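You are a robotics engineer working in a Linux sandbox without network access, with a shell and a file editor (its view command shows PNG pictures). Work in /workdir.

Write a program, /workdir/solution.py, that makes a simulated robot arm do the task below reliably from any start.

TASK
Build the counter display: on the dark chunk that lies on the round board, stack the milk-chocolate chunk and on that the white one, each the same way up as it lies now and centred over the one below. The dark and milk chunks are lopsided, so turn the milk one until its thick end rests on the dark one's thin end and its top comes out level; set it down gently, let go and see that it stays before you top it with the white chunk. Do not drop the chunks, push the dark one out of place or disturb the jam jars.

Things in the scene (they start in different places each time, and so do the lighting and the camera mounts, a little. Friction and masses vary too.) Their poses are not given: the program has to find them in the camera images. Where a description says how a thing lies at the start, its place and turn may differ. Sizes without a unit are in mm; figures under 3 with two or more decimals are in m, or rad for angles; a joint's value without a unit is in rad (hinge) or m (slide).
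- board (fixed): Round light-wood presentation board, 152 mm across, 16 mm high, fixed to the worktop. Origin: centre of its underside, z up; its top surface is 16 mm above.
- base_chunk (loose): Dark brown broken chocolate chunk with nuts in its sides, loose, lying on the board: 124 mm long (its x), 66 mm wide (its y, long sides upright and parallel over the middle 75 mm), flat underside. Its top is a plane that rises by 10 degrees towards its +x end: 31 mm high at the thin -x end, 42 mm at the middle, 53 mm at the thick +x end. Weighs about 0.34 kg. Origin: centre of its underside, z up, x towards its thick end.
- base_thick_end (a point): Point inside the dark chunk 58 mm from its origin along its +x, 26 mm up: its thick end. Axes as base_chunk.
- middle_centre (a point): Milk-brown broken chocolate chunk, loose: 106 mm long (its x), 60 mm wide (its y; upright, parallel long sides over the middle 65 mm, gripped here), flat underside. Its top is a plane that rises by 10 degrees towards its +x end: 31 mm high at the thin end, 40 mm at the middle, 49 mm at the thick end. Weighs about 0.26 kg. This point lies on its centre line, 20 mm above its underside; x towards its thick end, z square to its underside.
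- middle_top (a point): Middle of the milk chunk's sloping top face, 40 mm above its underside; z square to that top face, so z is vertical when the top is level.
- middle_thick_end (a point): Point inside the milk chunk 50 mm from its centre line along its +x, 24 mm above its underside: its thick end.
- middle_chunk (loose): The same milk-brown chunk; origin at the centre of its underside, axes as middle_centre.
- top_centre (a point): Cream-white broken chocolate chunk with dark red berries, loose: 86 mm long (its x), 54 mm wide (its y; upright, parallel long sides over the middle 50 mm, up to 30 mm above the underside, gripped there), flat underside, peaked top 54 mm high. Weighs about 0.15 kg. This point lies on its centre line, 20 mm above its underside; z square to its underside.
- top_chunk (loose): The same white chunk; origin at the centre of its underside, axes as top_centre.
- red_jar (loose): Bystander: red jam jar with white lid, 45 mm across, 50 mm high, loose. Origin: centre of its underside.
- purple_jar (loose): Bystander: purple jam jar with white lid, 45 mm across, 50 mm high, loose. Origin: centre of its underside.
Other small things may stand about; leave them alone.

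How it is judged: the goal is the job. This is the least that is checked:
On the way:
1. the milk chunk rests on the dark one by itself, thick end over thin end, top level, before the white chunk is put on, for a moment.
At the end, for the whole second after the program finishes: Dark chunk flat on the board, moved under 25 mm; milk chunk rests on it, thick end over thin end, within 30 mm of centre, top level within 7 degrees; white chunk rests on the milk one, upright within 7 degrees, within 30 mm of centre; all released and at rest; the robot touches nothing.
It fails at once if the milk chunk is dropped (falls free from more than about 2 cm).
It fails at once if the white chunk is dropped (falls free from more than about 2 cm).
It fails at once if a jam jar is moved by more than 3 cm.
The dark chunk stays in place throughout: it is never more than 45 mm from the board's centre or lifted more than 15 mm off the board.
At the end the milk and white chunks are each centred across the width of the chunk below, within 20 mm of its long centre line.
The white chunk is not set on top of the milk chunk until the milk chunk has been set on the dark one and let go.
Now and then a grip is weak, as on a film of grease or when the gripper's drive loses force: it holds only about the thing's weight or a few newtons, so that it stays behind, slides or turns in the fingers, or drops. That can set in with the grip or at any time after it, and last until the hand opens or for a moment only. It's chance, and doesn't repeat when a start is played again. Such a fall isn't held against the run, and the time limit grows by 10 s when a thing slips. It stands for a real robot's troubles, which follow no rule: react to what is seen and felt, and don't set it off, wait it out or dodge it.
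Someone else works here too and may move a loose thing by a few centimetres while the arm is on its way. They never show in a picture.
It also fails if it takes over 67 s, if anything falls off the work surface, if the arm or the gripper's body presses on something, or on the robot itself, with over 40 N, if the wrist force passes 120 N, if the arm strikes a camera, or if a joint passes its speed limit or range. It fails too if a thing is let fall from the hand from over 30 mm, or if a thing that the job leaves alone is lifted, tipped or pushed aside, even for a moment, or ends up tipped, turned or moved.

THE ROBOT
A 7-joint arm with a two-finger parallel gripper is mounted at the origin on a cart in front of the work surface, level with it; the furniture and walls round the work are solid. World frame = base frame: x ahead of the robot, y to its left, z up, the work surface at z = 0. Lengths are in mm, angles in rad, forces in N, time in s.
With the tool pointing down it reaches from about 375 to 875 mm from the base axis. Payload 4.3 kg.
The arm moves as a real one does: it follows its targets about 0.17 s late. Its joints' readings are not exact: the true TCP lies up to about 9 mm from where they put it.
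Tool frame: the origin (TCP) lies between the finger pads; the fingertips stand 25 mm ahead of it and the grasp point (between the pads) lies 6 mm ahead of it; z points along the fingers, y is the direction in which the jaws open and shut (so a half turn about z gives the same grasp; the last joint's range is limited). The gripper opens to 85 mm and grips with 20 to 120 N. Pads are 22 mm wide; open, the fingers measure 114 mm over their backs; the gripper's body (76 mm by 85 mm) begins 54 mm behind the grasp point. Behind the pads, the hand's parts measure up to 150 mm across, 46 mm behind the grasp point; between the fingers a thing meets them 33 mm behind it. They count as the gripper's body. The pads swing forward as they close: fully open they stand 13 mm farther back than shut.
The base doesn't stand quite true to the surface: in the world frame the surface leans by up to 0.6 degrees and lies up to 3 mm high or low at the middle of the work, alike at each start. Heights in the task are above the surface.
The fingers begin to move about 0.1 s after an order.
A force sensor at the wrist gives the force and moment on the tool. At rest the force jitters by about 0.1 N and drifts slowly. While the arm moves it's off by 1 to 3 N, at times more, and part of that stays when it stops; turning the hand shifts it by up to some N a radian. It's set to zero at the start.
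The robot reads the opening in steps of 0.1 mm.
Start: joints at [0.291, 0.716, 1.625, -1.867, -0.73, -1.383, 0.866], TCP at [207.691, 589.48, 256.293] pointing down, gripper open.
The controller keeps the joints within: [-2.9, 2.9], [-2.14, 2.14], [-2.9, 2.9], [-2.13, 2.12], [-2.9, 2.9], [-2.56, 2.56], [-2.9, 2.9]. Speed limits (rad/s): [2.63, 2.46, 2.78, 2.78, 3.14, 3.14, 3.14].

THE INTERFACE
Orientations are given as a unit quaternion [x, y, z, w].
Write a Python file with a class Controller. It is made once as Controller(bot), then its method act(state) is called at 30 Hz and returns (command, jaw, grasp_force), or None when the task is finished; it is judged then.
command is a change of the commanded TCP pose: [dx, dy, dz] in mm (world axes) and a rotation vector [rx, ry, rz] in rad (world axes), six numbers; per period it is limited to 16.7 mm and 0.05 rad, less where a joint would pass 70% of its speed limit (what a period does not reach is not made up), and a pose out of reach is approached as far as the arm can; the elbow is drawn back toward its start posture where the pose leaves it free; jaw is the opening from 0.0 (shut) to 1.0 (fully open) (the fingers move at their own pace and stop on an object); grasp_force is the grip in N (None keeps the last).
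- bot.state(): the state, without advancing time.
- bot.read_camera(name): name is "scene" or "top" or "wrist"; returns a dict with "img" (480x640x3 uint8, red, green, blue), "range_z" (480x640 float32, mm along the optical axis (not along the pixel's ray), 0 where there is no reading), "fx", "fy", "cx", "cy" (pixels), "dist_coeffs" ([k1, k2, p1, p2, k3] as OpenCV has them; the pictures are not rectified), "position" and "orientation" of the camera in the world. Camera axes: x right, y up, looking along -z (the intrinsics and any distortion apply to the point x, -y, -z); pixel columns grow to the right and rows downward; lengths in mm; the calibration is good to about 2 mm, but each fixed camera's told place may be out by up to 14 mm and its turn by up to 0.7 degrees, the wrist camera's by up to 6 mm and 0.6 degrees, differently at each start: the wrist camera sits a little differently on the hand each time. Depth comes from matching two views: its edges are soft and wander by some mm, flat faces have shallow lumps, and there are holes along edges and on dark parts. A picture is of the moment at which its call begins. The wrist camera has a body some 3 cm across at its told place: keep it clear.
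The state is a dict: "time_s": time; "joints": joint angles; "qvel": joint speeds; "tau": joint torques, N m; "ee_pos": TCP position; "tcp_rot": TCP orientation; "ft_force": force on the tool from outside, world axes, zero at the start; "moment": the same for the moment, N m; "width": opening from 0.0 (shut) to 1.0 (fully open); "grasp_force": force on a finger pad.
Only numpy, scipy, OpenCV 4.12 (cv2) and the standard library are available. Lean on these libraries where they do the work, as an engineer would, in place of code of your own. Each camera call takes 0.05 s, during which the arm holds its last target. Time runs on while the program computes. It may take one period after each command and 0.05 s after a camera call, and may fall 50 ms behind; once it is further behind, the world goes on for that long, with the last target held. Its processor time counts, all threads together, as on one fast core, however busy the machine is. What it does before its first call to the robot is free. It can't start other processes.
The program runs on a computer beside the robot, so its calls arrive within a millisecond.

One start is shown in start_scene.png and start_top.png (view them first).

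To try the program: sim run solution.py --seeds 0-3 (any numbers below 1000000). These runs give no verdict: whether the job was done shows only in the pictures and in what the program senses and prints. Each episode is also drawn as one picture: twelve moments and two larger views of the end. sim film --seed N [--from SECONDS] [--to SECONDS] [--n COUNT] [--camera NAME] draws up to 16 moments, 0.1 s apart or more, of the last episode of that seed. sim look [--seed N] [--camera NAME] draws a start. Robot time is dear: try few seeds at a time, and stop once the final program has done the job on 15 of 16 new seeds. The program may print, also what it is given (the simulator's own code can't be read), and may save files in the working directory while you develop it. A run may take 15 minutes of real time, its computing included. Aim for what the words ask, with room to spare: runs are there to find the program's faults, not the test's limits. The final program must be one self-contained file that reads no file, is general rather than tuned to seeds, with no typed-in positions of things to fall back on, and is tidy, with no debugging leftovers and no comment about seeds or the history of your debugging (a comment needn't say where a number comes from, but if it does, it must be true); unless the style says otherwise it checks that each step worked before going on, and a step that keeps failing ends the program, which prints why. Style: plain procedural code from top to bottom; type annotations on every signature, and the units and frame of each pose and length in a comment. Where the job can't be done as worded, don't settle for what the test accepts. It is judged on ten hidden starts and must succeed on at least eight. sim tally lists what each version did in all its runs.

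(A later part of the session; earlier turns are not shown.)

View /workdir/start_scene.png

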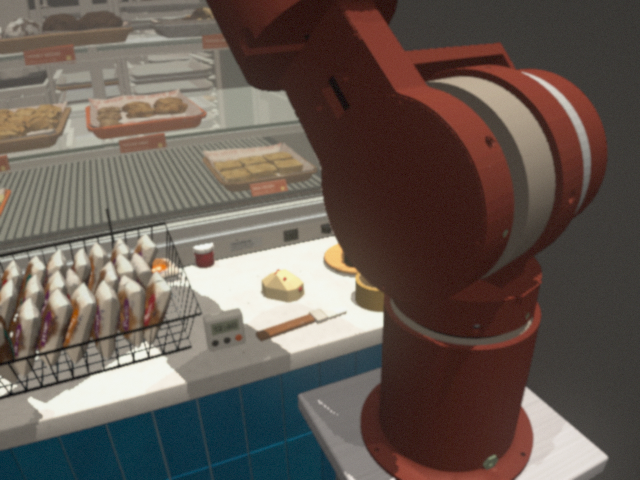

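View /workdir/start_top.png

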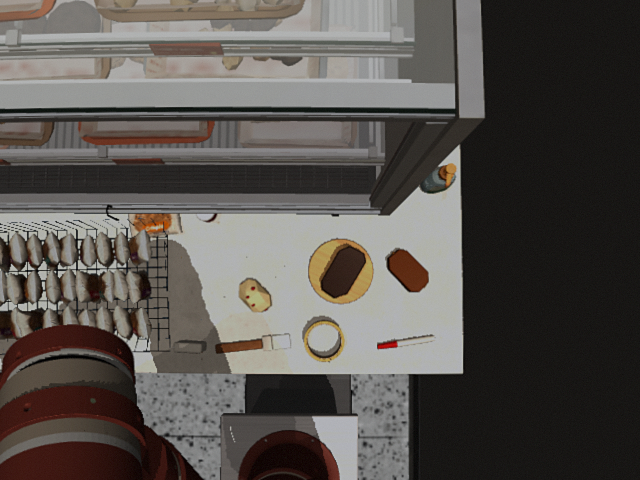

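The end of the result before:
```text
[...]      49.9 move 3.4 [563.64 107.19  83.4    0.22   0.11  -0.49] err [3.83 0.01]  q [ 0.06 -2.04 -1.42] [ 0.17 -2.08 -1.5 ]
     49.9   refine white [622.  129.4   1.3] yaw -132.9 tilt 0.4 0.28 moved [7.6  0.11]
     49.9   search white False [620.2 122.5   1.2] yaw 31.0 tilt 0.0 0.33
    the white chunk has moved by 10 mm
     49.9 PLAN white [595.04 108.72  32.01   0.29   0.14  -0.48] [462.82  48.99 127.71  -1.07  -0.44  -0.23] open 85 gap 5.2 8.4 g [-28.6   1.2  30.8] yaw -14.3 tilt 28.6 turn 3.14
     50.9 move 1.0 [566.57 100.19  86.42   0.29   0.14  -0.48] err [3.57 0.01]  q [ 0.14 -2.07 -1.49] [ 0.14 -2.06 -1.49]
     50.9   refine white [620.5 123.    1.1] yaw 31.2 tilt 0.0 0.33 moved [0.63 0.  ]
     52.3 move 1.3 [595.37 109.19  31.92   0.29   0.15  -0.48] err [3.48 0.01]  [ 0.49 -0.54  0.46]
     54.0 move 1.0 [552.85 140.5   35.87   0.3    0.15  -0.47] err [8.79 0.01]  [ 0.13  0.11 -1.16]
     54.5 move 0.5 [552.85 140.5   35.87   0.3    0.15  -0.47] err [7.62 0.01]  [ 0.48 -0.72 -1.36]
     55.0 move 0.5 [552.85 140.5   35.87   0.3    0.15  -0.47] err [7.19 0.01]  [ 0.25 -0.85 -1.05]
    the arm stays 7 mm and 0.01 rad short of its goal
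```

```bash
cd /workdir && grep -n "^seed\|peaks" out.txt | cut -c1-400; awk '/^seed 32/,0' out.txt | grep -v "refine.*moved \[0\.\|Runtime\|levels" | cut -c1-200 | head -230
```

```text
1:seed 9: ran (46.24 s, 1.69 s of it while the program computed)
2:  peaks (forces smoothed over 0.04 s; joint_speed as a share of its limit): {'wrist_N': 33.7, 'joint_speed': 0.56}; upsets: ['middle_chunk was moved 22 mm at 6.0 s']
104:seed 21: stopped at 67.00 s: out of time (67.0 s, 3.84 s of it while the program computed)
105:  peaks (forces smoothed over 0.04 s; joint_speed as a share of its limit): {'wrist_N': 30.6, 'joint_speed': 0.56}
215:seed 32: ran (64.73 s, 3.09 s of it while the program computed)
216:  peaks (forces smoothed over 0.04 s; joint_speed as a share of its limit): {'wrist_N': 40.48, 'joint_speed': 0.56}
334:seed 46: ran (58.38 s, 2.4 s of it while the program computed)
335:  peaks (forces smoothed over 0.04 s; joint_speed as a share of its limit): {'wrist_N': 19.52, 'joint_speed': 0.56}
450:seed 14: ran (40.32 s, 2.03 s of it while the program computed)
451:  peaks (forces smoothed over 0.04 s; joint_speed as a share of its limit): {'wrist_N': 22.97, 'joint_speed': 0.56}
527:seed 0: ran (40.2 s, 1.98 s of it while the program computed)
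528:  peaks (forces smoothed over 0.04 s; joint_speed as a share of its limit): {'wrist_N': 21.81, 'joint_speed': 0.56}
609:seed 0 drawn, picture: /workdir/pics/film_27_0.png
610:seed 9 drawn, picture: /workdir/pics/film_27_9.png
611:seed 14 drawn, picture: /workdir/pics/film_27_14.png
612:seed 21 drawn, picture: /workdir/pics/film_27_21.png
613:seed 32 drawn, picture: /workdir/pics/film_27_32.png
614:seed 46 drawn, picture: /workdir/pics/film_27_46.png
seed 32: ran (64.73 s, 3.09 s of it while the program computed)
  peaks (forces smoothed over 0.04 s; joint_speed as a share of its limit): {'wrist_N': 40.48, 'joint_speed': 0.56}
  printed:
      0.0   search dark False [464.3 -71.1  15.3] yaw -5.5 tilt 0.0 0.7
      0.0   search milk False [ 488.8 -243.3    0.6] yaw -70.3 tilt 0.1 0.88
      0.0   search white False [632.6 126.9   2.4] yaw 136.2 tilt 0.0 0.11
      2.4 PLAN milk [ 489.29 -244.58   32.5     1.91   -0.16   -0.06] [457.49 -70.42  88.48  -0.1   -0.    -0.  ] open 85 gap 32.0 32.0 g [ 1.3  0.  31.9] yaw 180.0 tilt 9.7 turn 3.14
      5.0 move 2.6 [ 444.25 -116.09  185.33    1.8     0.      0.  ] err [3.27 0.02]  q [ 0.36 -2.11 -1.76] [ 0.37 -2.11 -1.77]
      5.0   refine dark [462.4 -97.3  15. ] yaw 2.4 tilt 0.2 0.79 moved [26.27  0.14]
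      5.0   search dark False [462.2 -98.8  14.9] yaw 3.1 tilt 0.0 0.78
      5.0 PLAN milk [ 488.   -271.18   31.96    1.91    0.      0.  ] [453.86 -97.9   87.97   0.04   0.01  -0.17] open 85 gap 32.0 32.0 g [ 3.  0. 32.] yaw 180.0 tilt 0.0 turn 3.14
      6.9 move 1.9 [ 466.96 -313.32  169.97    1.8     0.      0.  ] err [3.52 0.01]  q [ 0.54 -1.9  -2.  ] [ 0.55 -1.91 -1.98]
      6.9   refine milk [ 484.8 -269.8   -3.8] yaw -69.7 tilt 0.1 1.0 moved [4.59 0.01]
      6.9   search milk False [ 484.8 -270.1   -3.7] yaw -70.0 tilt 0.0 1.0
    the milk chunk is to be moved: it is off its seat by (4, -173, -62) mm
      6.9 PLAN milk [ 485.57 -271.87   28.18    1.93   -0.07   -0.03] [454.65 -97.86  88.08   0.04   0.01  -0.09] open 85 gap 32.0 32.0 g [ 2.2  0.  32. ] yaw 180.0 tilt 4.6 turn 3.14
      8.0 move 1.1 [ 483.91 -267.26   89.98    1.93   -0.07   -0.03] err [1.97 0.01]  q [ 0.45 -2.06 -1.79] [ 0.42 -2.05 -1.81]
      8.0   refine milk [ 484.3 -268.1   -3.9] yaw -69.5 tilt 0.1 1.0 moved [1.71 0.  ]
      9.6 move 1.2 [ 485.15 -270.15   28.03    1.93   -0.08   -0.03] err [3.87 0.01]  [ 0.05  0.12 -0.02]
     10.7 move 0.6 [ 485.71 -268.74   45.01    1.93   -0.08   -0.03] err [4.94 0.01]  [ 0.88 -0.19 -1.31]
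     10.7   held [ 3.6  0.  30.8] yaw -180.0 tilt 4.4 [0.11 0.  ] w 59.3 F [ 0.88 -0.19 -1.31] 34
     12.9 move 2.2 [455.8  -97.81 109.26   0.04   0.01  -0.1 ] err [6.28 0.01]  q [-0.03 -2.11 -0.27] [ 0.01 -2.12 -0.19]
     12.9   held [ 3.8 -0.  30.8] yaw -180.0 tilt 4.4 [0.21 0.  ] w 59.3 F [-0.77  0.74 -2.78] 34
     12.9   refine dark [ 463.7 -104.6   15.5] yaw 2.4 tilt 0.2 0.11 moved [7.4 0. ]
     15.9 move 1.9 [ 456.91 -105.16   81.74    0.04    0.01   -0.1 ] err [5.75 0.  ] TOUCH [-1.74  0.34  3.73]
     20.8   seat milk [ 1.   0.1 -0.5] yaw 179.3 tilt 0.5
     20.8   search white False [624.5 136.1  -1.3] yaw -81.6 tilt 0.0 0.08
     20.8 PLAN white [582.21 114.7   28.57   3.14   0.    -0.18] [ 483.74 -105.5   128.37    0.03    0.      0.19] open 72 gap 3.0 3.0 g [-25.8   0.   31.8] yaw 180.0 tilt 10.3 turn 0.0
     23.1 move 2.3 [498.    69.7  216.73   1.     0.     0.  ] err [0.52 0.  ]  q [ 0.31 -1.94 -0.62] [ 0.32 -1.94 -0.62]
     23.1   refine white [629.5 104.8  -1. ] yaw 17.1 tilt 0.1 0.23 moved [23.79  0.3 ]
     23.1   search white False [630.4 113.1  -1.1] yaw -129.4 tilt 0.0 0.22
     23.1   search white True [628.8 104.2  -1.6] yaw 13.9 tilt 3.1 0.27
    the white chunk is to be moved: it is off its seat by (-179, -204, -98) mm
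     23.1 PLAN white [603.1   97.53  30.39   3.19   0.02  -0.35] [471.62 -82.63 128.25   0.83  -0.25   0.24] open 75 gap -6.8 6.2 g [-27.3   0.8  31.4] yaw 165.7 tilt 20.1 turn 1.05
     26.1 move 3.0 [581.78  96.41  88.6    3.19   0.02  -0.35] err [1.46 0.  ]  q [-0.09 -2.12 -2.31] [-0.09 -2.12 -2.3 ]
     26.1   refine white [625.7 104.5  -0.3] yaw 18.4 tilt 0.1 0.14 moved [3.91 0.02]
     26.1   search white False [629.6 108.3  -0. ] yaw -155.6 tilt 0.0 0.17
     26.1   search white True [622.8 101.7  -3.2] yaw 20.8 tilt 6.4 0.25
    the white chunk has moved by 4 mm
     26.1 PLAN white [604.36  98.65  31.39   3.07  -0.03  -0.35] [458.75 -79.26 128.39   1.1   -0.3    0.17] open 81 gap 3.0 5.1 g [27.  -1.6 31.4] yaw -28.6 tilt 20.1 turn 4.71
     27.2 move 1.1 [583.14 100.22  89.62   3.07  -0.03  -0.35] err [4.98 0.01]  q [-0.15 -2.07 -2.23] [-0.15 -2.08 -2.22]
     27.2   search white False [630.3 108.4   0.3] yaw -156.8 tilt 0.0 0.2
     27.2   search white True [623.  101.   -3.1] yaw 20.8 tilt 9.3 0.28
     33.1   refine white [563.4 106.5  25.1] yaw -158.3 tilt 4.4 0.14 moved [3.54 0.07]
     33.1   held [-13.4   8.9  38.5] yaw -28.4 tilt 19.5 [4.63 0.07] w 55.2 F [ 0.63  0.99 -0.39] 30
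     36.3 move 3.2 [462.77 -80.67 151.43   1.14  -0.26   0.21] err [2.35 0.01]  q [ 0.13 -1.92 -0.76] [ 0.15 -1.93 -0.74]
    the white chunk does not sit in the fingers as it should
     38.8 move 2.4 [535.7   98.19  54.17   3.04  -0.03  -0.35] err [1.73 0.  ]  q [-0.25 -2.12 -2.53] [-0.25 -2.12 -2.55]
     40.0 move 0.7 [535.7   98.19  37.17   3.04  -0.03  -0.35] err [3.35 0.01]  [ 0.87  0.75 -0.96]
     40.9 move 0.9 [535.7   98.19  30.17   3.04  -0.03  -0.35] err [4.57 0.01] TOUCH [0.28 0.25 3.34]
     42.4 move 1.0 [517.84 101.59  91.36   3.04  -0.03  -0.36] err [2.81 0.  ]  [0.78 0.72 0.62]
     42.4   seat milk [ 1.   0.1 -0.5] yaw 179.3 tilt 0.5
     42.4 PLAN white [558.34 102.89  32.29   3.52   0.     0.  ] [ 465.96 -106.06  128.67    0.03    0.01    0.01] open 84 gap 19.4 26.4 g [ 8.  0. 32.] yaw 0.0 tilt 0.0 turn 3.14
     44.2 move 1.9 [545.77  60.84 170.29   2.6    0.     0.  ] err [5.02 0.01]  q [ 0.18 -1.82 -2.29] [ 0.2  -1.83 -2.27]
     44.2   refine white [566.5 107.2   0.1] yaw -153.8 tilt 0.3 0.63 moved [1.59 0.08]
     44.2   search white False [561.9 101.9  -0.1] yaw 18.2 tilt 0.0 0.86
    the white chunk is to be moved: it is off its seat by (-111, -204, -98) mm
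     44.2 PLAN white [554.27  99.37  31.87   3.46   0.     0.  ] [ 465.96 -106.06  128.67    0.03    0.01    0.01] open 84 gap 19.8 27.8 g [-8.  0. 32.] yaw 180.0 tilt 0.0 turn 0.0
     46.0 move 1.8 [554.27  99.36  93.87   3.46   0.     0.  ] err [4.66 0.01]  q [ 0.62 -2.   -2.71] [ 0.59 -1.99 -2.72]
     46.0   refine white [560.8 101.7  -0.3] yaw 19.3 tilt 0.0 0.77 moved [1.1  0.02]
     49.0 move 0.6 [552.61  98.72  49.17   3.48  -0.     0.  ] err [3.14 0.01]  [ 1.39  1.39 -0.48]
     49.0   held [-8.9  0.4 31.3] yaw 180.0 tilt 0.1 [0.48 0.  ] w 53.1 F [ 1.39  1.39 -0.48] 32
     53.0 move 3.9 [ 466.79 -106.03  149.97    0.03    0.01    0.01] err [1.36 0.01]  q [-0.05 -1.95 -0.21] [-0.02 -1.95 -0.19]
     53.0   refine white [ 460.  -107.1  116. ] yaw -178.3 tilt 4.5 0.44 moved [2.8  0.08]
     53.0   held [-7.5 -0.  33.7] yaw 180.0 tilt 4.3 [2.5  0.08] w 52.8 F [-0.37  0.94 -1.01] 39
     57.1 move 2.0 [ 468.42 -106.    123.37    0.03    0.01    0.08] err [5.67 0.  ] TOUCH [-6.76  4.73 38.92]
     63.0   refine white [ 460.  -105.4   95.5] yaw -178.5 tilt 1.3 0.67 moved [1.17 0.01]
     63.0   refine milk [ 464.3 -104.3   56.1] yaw -178.4 tilt 9.6 0.01 moved [1.4 0. ]
     63.0   refine dark [ 463.6 -104.6   14.8] yaw 2.5 tilt 0.3 0.02 moved [1.14 0.  ]
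     63.4   seat milk [ 0.5  0.4 -0.9] yaw 179.2 tilt 0.5
     63.4   seat white [-2.2  0.4  0. ] yaw -0.9 tilt 0.5
    the display stands
     63.4 END d/r217230.pkl shift -0.5
seed 46: ran (58.38 s, 2.4 s of it while the program computed)
  peaks (forces smoothed over 0.04 s; joint_speed as a share of its limit): {'wrist_N': 19.52, 'joint_speed': 0.56}
  printed:
      0.0   search dark False [ 551.6 -119.6   16.2] yaw 19.9 tilt 0.0 0.86
      0.0   search milk False [ 512.6 -296.2   -0.2] yaw -76.2 tilt 0.0 0.93
      0.0   search white False [609.3 115.6  -0. ] yaw -142.2 tilt 0.0 0.33
      2.4 PLAN milk [ 513.29 -299.16   31.83   -1.33    0.     -0.  ] [ 543.59 -122.52   89.21   -2.79    0.06   -0.16] open 85 gap 15.7 26.3 g [ 3.  0. 32.] yaw 0.0 tilt 0.0 turn 3.14
      4.5 move 2.1 [531.6  -29.58 186.22  -1.     0.     0.  ] err [1.64 0.01]  q [ 0.52 -1.96  1.31] [ 0.52 -1.96  1.31]
      4.5   refine dark [ 546.7 -122.6   13.9] yaw 26.2 tilt 0.7 0.99 moved [6.18 0.11]
      4.5   search dark False [ 546.6 -122.9   14. ] yaw 26.2 tilt 0.1 0.99
      4.5 PLAN milk [ 508.38 -302.16   29.95   -1.33    0.     -0.  ] [ 538.3  -126.83   86.83   -2.68    0.08   -0.17] open 85 gap 16.7 25.5 g [ 3.  0. 32.] yaw 0.0 tilt 0.0 turn 3.14
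      6.4 move 1.9 [ 487.67 -209.23  217.95   -1.      0.      0.  ] err [2.61 0.  ]  q [ 0.57 -1.94  0.95] [ 0.59 -1.95  0.95]
      6.4   refine milk [ 507.8 -300.    -3.9] yaw -72.4 tilt 0.2 0.99 moved [1.99 0.07]
      6.4   search milk False [ 509.9 -301.5   -3.5] yaw -72.2 tilt 0.0 0.99
    the milk chunk is to be moved: it is off its seat by (-121, -144, -37) mm
      6.4 PLAN milk [ 510.56 -303.55   28.47   -1.26   -0.08   -0.02] [ 539.01 -126.48   86.95   -2.68    0.05   -0.1 ] open 85 gap 24.1 28.0 g [ 2.2  0.  32. ] yaw 0.0 tilt 4.6 turn 3.14
      8.2 move 1.7 [ 509.04 -298.82   90.28   -1.26   -0.08   -0.02] err [1.49 0.  ]  q [ 0.45 -1.94  1.33] [ 0.45 -1.95  1.33]
      8.2   refine milk [ 505.9 -302.2   -4.6] yaw -73.6 tilt 0.3 1.0 moved [4.24 0.02]
     10.9 move 1.2 [ 506.39 -304.15   27.39   -1.28   -0.08   -0.03] err [3.37 0.01]  [ 0.78 -0.28 -0.2 ]
     12.4   refine milk [ 505.4 -302.1   14.7] yaw -73.4 tilt 0.5 0.63 moved [2.2 0. ]
     12.4   held [-4.9  2.  31.5] yaw -0.0 tilt 4.6 [2.2 0. ] w 59.3 F [ 0.98 -0.38 -2.08] 33
     14.4 move 2.0 [ 538.93 -126.52  108.7    -2.68    0.05   -0.1 ] err [4.6  0.01]  q [ 0.3  -1.97  2.66] [ 0.22 -1.94  2.61]
     14.4   held [-4.6  0.2 31.5] yaw -0.0 tilt 4.5 [0.33 0.  ] w 59.3 F [ 0.71 -1.27 -2.46] 33
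     14.4   refine dark [ 534.3 -121.5   12.3] yaw 26.2 tilt 0.7 0.11 moved [12.52  0.  ]
     17.2 move 1.8 [ 526.85 -125.53   79.04   -2.69    0.05   -0.1 ] err [6.13 0.  ] TOUCH [-0.78 -0.14  7.99]
     19.5   refine milk [ 534.4 -122.9   53.9] yaw -154.7 tilt 10.1 0.64 moved [1.   0.02]
     22.6   seat milk [-0.2 -1.7 -0.6] yaw -179.0 tilt 1.2
     22.6 PLAN white [583.64  97.63  29.95   3.3    0.03  -0.18] [ 503.17 -123.96  125.35    2.59   -0.1    -0.15] open 85 gap 8.9 10.6 g [25.6 -0.9 31.8] yaw -28.6 tilt 10.3 turn 5.76
     26.0 move 3.4 [494.36 112.64 168.1    0.6    0.     0.  ] err [2.85 0.01]  q [ 0.75 -2.12  0.14] [ 0.75 -2.12  0.14]
     26.0   refine white [605.5 122.7  -0.2] yaw -135.2 tilt 0.2 0.45 moved [10.29  0.12]
     26.0   search white False [602.4 116.6  -0.7] yaw 42.4 tilt 0.0 0.49
    the white chunk is to be moved: it is off its seat by (-177, -182, -93) mm
     26.0 PLAN white [582.96 100.    31.1    3.38   0.04  -0.17] [ 503.17 -123.96  125.35    2.59   -0.1    -0.15] open 85 gap 5.1 32.0 g [-25.6   0.9  31.8] yaw 151.4 tilt 10.3 turn 2.62
     29.1 move 3.1 [572.18  97.36  92.1    3.38   0.04  -0.17] err [3.98 0.01]  q [ 0.45 -2.12 -2.51] [ 0.48 -2.12 -2.5 ]
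     29.1   refine white [591.3 107.3  -3. ] yaw 42.2 tilt 0.0 0.67 moved [14.68  0.  ]
    the white chunk has moved by 15 mm
     29.1 PLAN white [571.92  90.36  28.88  -2.66   0.08  -0.16] [ 505.56 -137.44  125.37   -2.92    0.04   -0.17] open 85 gap 11.0 11.0 g [-25.7   0.4  31.8] yaw 165.7 tilt 10.3 turn 3.14
     34.8 move 5.8 [562.13  85.17  89.88  -2.66   0.08  -0.16] err [3.63 0.01]  q [-0.01 -1.89  2.74] [-0.01 -1.9   2.75]
     34.8   refine white [592.8 104.2  -2.4] yaw 41.7 tilt 0.1 0.5 moved [3.49 0.01]
    the white chunk slipped out of the fingers
     39.0   refine white [595.3 101.   -2.6] yaw 45.1 tilt 0.1 0.55 moved [4.45 0.06]
     39.0   seat milk [-0.2 -1.7 -0.6] yaw -179.0 tilt 1.2
    the white chunk is to be moved: it is off its seat by (-164, -172, -95) mm
     39.0 PLAN white [575.42  82.3   28.87  -2.61   0.18  -0.3 ] [ 503.96 -137.8   124.94   -2.92    0.07   -0.33] open 85 gap 5.1 5.1 g [-27.3   0.8  31.4] yaw 165.7 tilt 20.1 turn 3.14
     40.1 move 1.1 [557.21  71.46  87.14  -2.61   0.18  -0.3 ] err [4.13 0.01]  q [ 0.17 -2.08  2.51] [ 0.18 -2.08  2.52]
     40.1   refine white [595.5 101.5  -3.8] yaw 44.8 tilt 0.1 0.4 moved [1.39 0.  ]
     44.2 move 0.6 [545.75  84.52  50.7   -2.61   0.18  -0.3 ] err [2.14 0.  ]  [ 0.39 -1.   -1.59]
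     44.2   refine white [568.8 100.8  20.9] yaw 45.7 tilt 1.7 0.18 moved [4.59 0.04]
     44.2   held [-18.    3.4  38.5] yaw 163.8 tilt 18.4 [4.16 0.03] w 49.3 F [ 0.39 -1.   -1.59] 30
     46.7 move 2.5 [ 500.72 -134.98  146.51   -2.93    0.05   -0.31] err [2.25 0.  ]  q [-0.06 -2.04  2.3 ] [-0.04 -2.05  2.31]
     46.7   held [-18.    3.5  38.5] yaw 163.6 tilt 18.5 [0.23 0.01] w 49.3 F [ 0.39 -0.86 -2.3 ] 30
     46.7   refine milk [ 532.  -121.4   53. ] yaw -152.9 tilt 9.5 0.29 moved [2.98 0.  ]
     46.7   refine dark [ 533.  -120.4   11.8] yaw 26.0 tilt 0.7 0.01 moved [1.59 0.  ]
     47.7 move 0.8 [ 498.35 -133.45  129.54   -2.94    0.06   -0.31] err [2.87 0.01]  [ 0.2  -0.69 -1.73]
     49.0 move 1.3 [ 498.35 -133.45  117.54   -2.94    0.06   -0.31] err [6.08 0.  ] TOUCH [-1.96 -0.69 10.84]
     52.7   refine white [ 526.2 -124.2   93.8] yaw 27.6 tilt 0.3 0.14 moved [1.3  0.01]
     56.7   refine white [ 525.6 -126.1   92.7] yaw 27.1 tilt 1.0 0.39 moved [2.47 0.05]
     56.7   refine milk [ 531.  -121.8   53. ] yaw -152.9 tilt 9.5 0.08 moved [1.11 0.  ]
     56.7   refine dark [ 532.  -120.4   11.7] yaw 25.9 tilt 0.6 0.01 moved [1.01 0.  ]
     57.0   seat milk [-1.2 -0.9 -0.5] yaw -178.8 tilt 1.1
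     57.0   seat white [0.3 1.2 0.1] yaw -179.6 tilt 0.6
    the display stands
     57.0 END d/r217212.pkl shift -2.0
seed 14: ran (40.32 s, 2.03 s of it while the program computed)
  peaks (forces smoothed over 0.04 s; joint_speed as a share of its limit): {'wrist_N': 22.97, 'joint_speed': 0.56}
  printed:
      0.0   search dark False [473.1 -33.8  16.2] yaw 47.4 tilt 0.1 0.91
      0.0   search milk False [471.3 136.6  -2.1] yaw -123.9 tilt 0.1 0.94
      0.0   search white False [ 586.2 -200.2   -2.3] yaw 47.7 tilt 0.0 0.53
      2.5 PLAN milk [469.66 134.17  29.94   0.98  -0.     0.  ] [467.47 -39.98  89.21   0.83   0.13  -0.12] open 85 gap 32.0 32.0 g [ 3.  0. 32.] yaw 180.0 tilt 0.0 turn 3.14
      4.6 move 2.1 [413.14 -78.77 236.21   1.     0.     0.  ] err [2.44 0.01]  q [ 0.21 -2.1  -1.  ] [ 0.2  -2.09 -1.01]
      4.6   refine dark [477.9 -56.   13.4] yaw 42.8 tilt 0.6 0.87 moved [22.87  0.08]
      4.6   search dark False [477.9 -56.2  13.4] yaw 42.5 tilt 0.1 0.86
      4.6 PLAN milk [474.37 111.97  27.33   0.98  -0.     0.  ] [471.12 -62.38  86.27   0.75   0.13  -0.13] open 85 gap 32.0 32.0 g [ 3.  0. 32.] yaw 180.0 tilt 0.0 turn 3.14
      6.1 move 1.5 [416.01  69.42 165.33   1.     0.     0.  ] err [5.23 0.01]  q [ 0.03 -2.11 -0.71] [ 0.03 -2.12 -0.7 ]
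      6.1   refine milk [478.9 108.6  -1.1] yaw -135.7 tilt 0.5 1.0 moved [7.44 0.21]
      6.1   search milk False [479.  108.5  -1. ] yaw -136.0 tilt 0.1 1.0
    the milk chunk is to be moved: it is off its seat by (101, 120, -77) mm
      6.1 PLAN milk [476.98 106.63  30.93   0.77  -0.     0.01] [471.12 -62.38  86.27   0.75   0.13  -0.13] open 85 gap 32.0 32.0 g [ 3.  0. 32.] yaw 180.0 tilt 0.0 turn 3.14
      7.2 move 1.2 [477.39 106.93  92.93   0.77  -0.     0.01] err [5.77 0.01]  q [-0.   -1.98 -0.45] [ 0.01 -1.97 -0.44]
      9.7 move 1.2 [477.61 106.3   30.94   0.77  -0.     0.01] err [2.25 0.  ]  [-0.2   0.24 -0.12]
     10.8   refine milk [482.2 108.1  18.3] yaw -135.9 tilt 0.4 0.74 moved [2.11 0.  ]
     10.8   held [ 5.8  1.9 32.1] yaw -180.0 tilt 0.1 [2.14 0.  ] w 59.4 F [ 0.16  0.45 -1.7 ] 33
     12.4 move 1.7 [469.07 -64.28 107.8    0.75   0.13  -0.14] err [0.59 0.01]  q [ 0.09 -2.09 -1.09] [ 0.14 -2.12 -1.04]
     12.4   held [ 5.6 -0.2 32. ] yaw -180.0 tilt 0.1 [0.25 0.  ] w 59.4 F [-0.11  0.34 -2.7 ] 33
     15.2 move 1.7 [469.58 -65.01  79.71   0.75   0.13  -0.14] err [6.19 0.  ] TOUCH [-0.59  0.41  5.19]
     17.4   refine milk [475.5 -62.5  54.2] yaw -139.0 tilt 10.1 0.71 moved [5.04 0.03]
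     17.7   refine milk [474.7 -62.3  54.2] yaw -139.2 tilt 9.9 0.71 moved [1.02 0.01]
     19.9   seat milk [-7.1 -3.  -0.3] yaw 179.2 tilt 0.7
     19.9 PLAN white [ 582.63 -230.18   26.53   -2.56    0.19   -0.29] [460.65 -75.33 124.9   -2.66   0.17  -0.3 ] open 85 gap 10.4 10.6 g [-11.3   0.8  31.4] yaw 165.7 tilt 20.1 turn 3.14
     22.4 move 2.4 [ 530.87 -132.37  165.13   -0.6     0.      0.  ] err [2.76 0.01]  q [ 0.24 -1.85  0.6 ] [ 0.25 -1.86  0.61]
     22.4   refine white [ 590.3 -220.7   -4.8] yaw 25.7 tilt 0.1 0.73 moved [1.75 0.38]
     22.4   search white False [ 590.3 -220.8   -4.8] yaw 25.7 tilt 0.0 0.73
    the white chunk is to be moved: it is off its seat by (12, 195, -97) mm
     22.4 PLAN white [ 578.76 -226.32   25.93   -2.69    0.22   -0.45] [460.12 -76.94 124.28  -2.41   0.34  -0.37] open 84 gap 15.4 15.4 g [-12.8   0.   30.8] yaw 180.0 tilt 28.6 turn 3.14
     25.3 move 2.9 [ 551.94 -239.3    80.3    -2.69    0.22   -0.45] err [2.81 0.  ]  q [ 0.35 -1.93  1.56] [ 0.35 -1.92  1.57]
     25.3   refine white [ 589.8 -218.8   -5.8] yaw 26.1 tilt 0.1 0.44 moved [2.24 0.01]
     30.1 move 0.6 [ 537.79 -225.19   47.49   -2.69    0.22   -0.45] err [3.19 0.01]  [ 0.42  0.28 -1.26]
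     30.1   refine white [ 552.5 -220.    19.2] yaw 26.0 tilt 1.1 0.27 moved [2.54 0.02]
     30.1   held [ 1.3  0.9 33.6] yaw 180.0 tilt 27.7 [2.22 0.02] w 53.1 F [ 0.42  0.28 -1.26] 32
     31.9 move 1.8 [458.91 -78.03 145.87  -2.41   0.33  -0.35] err [8.23 0.02]  q [ 0.03 -2.11  1.24] [ 0.02 -2.1   1.23]
     31.9   held [ 1.4 -0.  33.6] yaw 180.0 tilt 27.7 [0.05 0.  ] w 53.1 F [ 0.52  0.21 -2.33] 32
     31.9   refine milk [470.8 -63.5  53.9] yaw -138.0 tilt 10.0 0.28 moved [3.52 0.  ]
     31.9   refine dark [472.8 -55.3  12.9] yaw 42.6 tilt 0.6 0.0 moved [4.89 0.  ]
     34.5 move 1.3 [455.33 -78.2  117.68  -2.41   0.33  -0.35] err [7.38 0.  ] TOUCH [0.51 0.53 2.54]
     36.4   refine white [464.2 -68.5  93.3] yaw 42.7 tilt 0.4 0.27 moved [2.72 0.01]
     38.6   refine milk [468.3 -66.4  53.1] yaw -137.9 tilt 10.0 0.13 moved [3.91 0.  ]
     39.0   seat milk [-10.4  -5.5   0.2] yaw 179.6 tilt 0.6
     39.0   seat white [-2.3 -0.8  0.5] yaw -178.9 tilt 0.6
    the display stands
     39.0 END d/r217257.pkl shift -2.8
seed 0: ran (40.2 s, 1.98 s of it while the program computed)
  peaks (forces smoothed over 0.04 s; joint_speed as a share of its limit): {'wrist_N': 21.81, 'joint_speed': 0.56}
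  printed:
      0.0   search dark False [ 487.2 -107.4   16.4] yaw -10.5 tilt 0.0 0.62
      0.0   search milk False [ 517.3 -284.3   -1.8] yaw -147.2 tilt 0.1 0.94
      0.0   search white False [571.  119.1  -3. ] yaw -63.7 tilt 0.0 0.84
      2.5 PLAN milk [ 524.87 -279.46   30.2     0.57    0.     -0.  ] [ 490.47 -108.07   91.51   -0.18   -0.03   -0.17] open 85 gap 19.1 19.1 g [-9.  0. 32.] yaw 180.0 tilt 0.0 turn 3.14
      4.6 move 2.1 [ 427.23 -107.44  186.43    0.6     0.      0.  ] err [2.84 0.01]  q [ 0.21 -2.11 -0.62] [ 0.22 -2.11 -0.63]
      4.6   refine dark [ 478.1 -114.2   13.7] yaw -4.5 tilt 0.2 0.7 moved [11.62  0.11]
      4.6   search dark False [ 478.2 -114.3   13.7] yaw -4.6 tilt 0.0 0.7
      4.6 PLAN milk [ 524.36 -280.63   27.59    0.57    0.04   -0.07] [ 491.64 -115.32   90.5    -0.08   -0.02   -0.25] open 85 gap 11.0 11.0 g [-19.2  -0.   32. ] yaw 180.0 tilt 4.6 turn 3.14
      6.5 move 1.9 [ 448.24 -291.02  165.61    0.6     0.      0.  ] err [3.11 0.01]  q [ 0.35 -1.92 -0.88] [ 0.35 -1.93 -0.87]
      6.5   refine milk [ 510.8 -296.2   -5.3] yaw -145.5 tilt 0.6 1.0 moved [5.81 0.03]
      6.5   search milk False [ 510.8 -296.4   -5.2] yaw -145.9 tilt 0.1 0.99
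    the milk chunk is to be moved: it is off its seat by (36, -179, -68) mm
      6.5 PLAN milk [ 508.61 -297.78   26.7     0.6    -0.      0.01] [ 469.83 -113.59   86.73   -0.08   -0.01   -0.17] open 85 gap 9.2 9.2 g [ 3.  0. 32.] yaw 180.0 tilt 0.0 turn 3.14
      8.1 move 1.6 [ 509.25 -297.6    88.69    0.6    -0.      0.01] err [1.17 0.  ]  q [ 0.55 -1.89 -0.6 ] [ 0.55 -1.89 -0.6 ]
      8.1   refine milk [ 511.9 -296.    -5.3] yaw -144.4 tilt 0.8 1.0 moved [1.17 0.02]
      9.9 move 1.3 [ 509.91 -297.69   26.69    0.62   -0.      0.01] err [2.64 0.  ]  [ 1.24 -0.8   0.14]
     11.4   refine milk [ 515.4 -297.9   12.5] yaw -144.4 tilt 0.7 0.74 moved [2.61 0.  ]
     11.4   held [ 2.6  2.2 32. ] yaw -180.0 tilt 0.2 [2.63 0.  ] w 59.4 F [ 1.76 -1.25 -3.24] 33
     13.5 move 2.0 [ 470.07 -113.61  108.77   -0.08   -0.01   -0.18] err [3.46 0.01]  q [-0.06 -2.12 -0.21] [-0.07 -2.11 -0.2 ]
     13.5   held [ 2.5  0.1 32. ] yaw -180.0 tilt 0.3 [0.12 0.  ] w 59.4 F [ 2.07 -2.19 -2.39] 33
     13.5   refine dark [ 476.8 -116.2   14.4] yaw -4.5 tilt 0.2 0.04 moved [2.58 0.  ]
     14.4 move 0.7 [ 468.81 -115.61   93.47   -0.08   -0.01   -0.18] err [2.11 0.  ]  [ 2.13 -2.37 -2.96]
     15.9 move 1.5 [ 468.81 -115.61   81.47   -0.08   -0.01   -0.18] err [5.94 0.  ] TOUCH [ 0.69  2.15 18.91]
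     20.8   seat milk [ 0.6 -0.1 -0.4] yaw -179.3 tilt 0.5
     20.8 PLAN white [557.23 120.9   26.24  -0.86  -0.14  -0.12] [ 461.39 -115.83  127.68    0.18    0.03   -0.17] open 85 gap 7.4 14.5 g [-9.7 -0.4 31.8] yaw 14.3 tilt 10.3 turn 3.14
     23.2 move 2.3 [501.94 157.37 164.4   -0.6    0.     0.  ] err [0.65 0.  ]  q [ 0.22 -1.91  1.13] [ 0.21 -1.9   1.13]
     23.2   refine white [560.3 113.9  -0.7] yaw -57.1 tilt 0.1 0.92 moved [5.36 0.12]
     23.2   search white False [560.3 113.8  -0.7] yaw -56.8 tilt 0.0 0.92
    the white chunk is to be moved: it is off its seat by (-75, -235, -95) mm
     23.2 PLAN white [554.62 121.75  31.13  -0.75  -0.12  -0.13] [ 461.39 -115.83  127.68    0.18    0.03   -0.17] open 85 gap 5.1 10.1 g [-9.7 -0.4 31.8] yaw 14.3 tilt 10.3 turn 3.14
     24.5 move 1.4 [546.4  129.23  92.13  -0.75  -0.12  -0.13] err [1.93 0.  ]  q [ 0.07 -1.96  1.53] [ 0.06 -1.95  1.52]
     26.3 move 1.2 [554.35 121.47  31.42  -0.76  -0.12  -0.13] err [3.13 0.01]  [ 1.59 -4.13  0.25]
     27.9   held [ 3.4  2.8 33.3] yaw 13.7 tilt 11.2 [0.39 0.01] w 56.8 F [ 2.16 -4.15 -0.87] 31
     30.4 move 2.5 [ 461.01 -114.81  149.88    0.17    0.03   -0.18] err [8.46 0.01]  q [-0.02 -2.12 -0.48] [ 0.   -2.12 -0.48]
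     30.4   held [ 3.3  2.7 33.3] yaw 13.3 tilt 11.1 [0.07 0.  ] w 56.8 F [ 1.85 -1.69 -1.89] 31
     30.4   refine dark [ 475.3 -115.9   13.9] yaw -4.5 tilt 0.2 0.01 moved [1.48 0.  ]
     33.2 move 1.7 [ 461.78 -114.67  121.45    0.16    0.02   -0.18] err [6.22 0.  ] TOUCH [-0.92  1.12 20.24]
     38.5   refine milk [ 475.7 -117.4   56. ] yaw 176.2 tilt 9.5 0.01 moved [2.47 0.  ]
     38.9   seat milk [ 1.1 -1.2 -0. ] yaw -179.3 tilt 0.4
     38.9   seat white [-4.5 -1.1 -0. ] yaw 180.0 tilt 0.1
    the display stands
     38.9 END d/r217261.pkl shift -2.2
seed 0 drawn, picture: /workdir/pics/film_27_0.png
```

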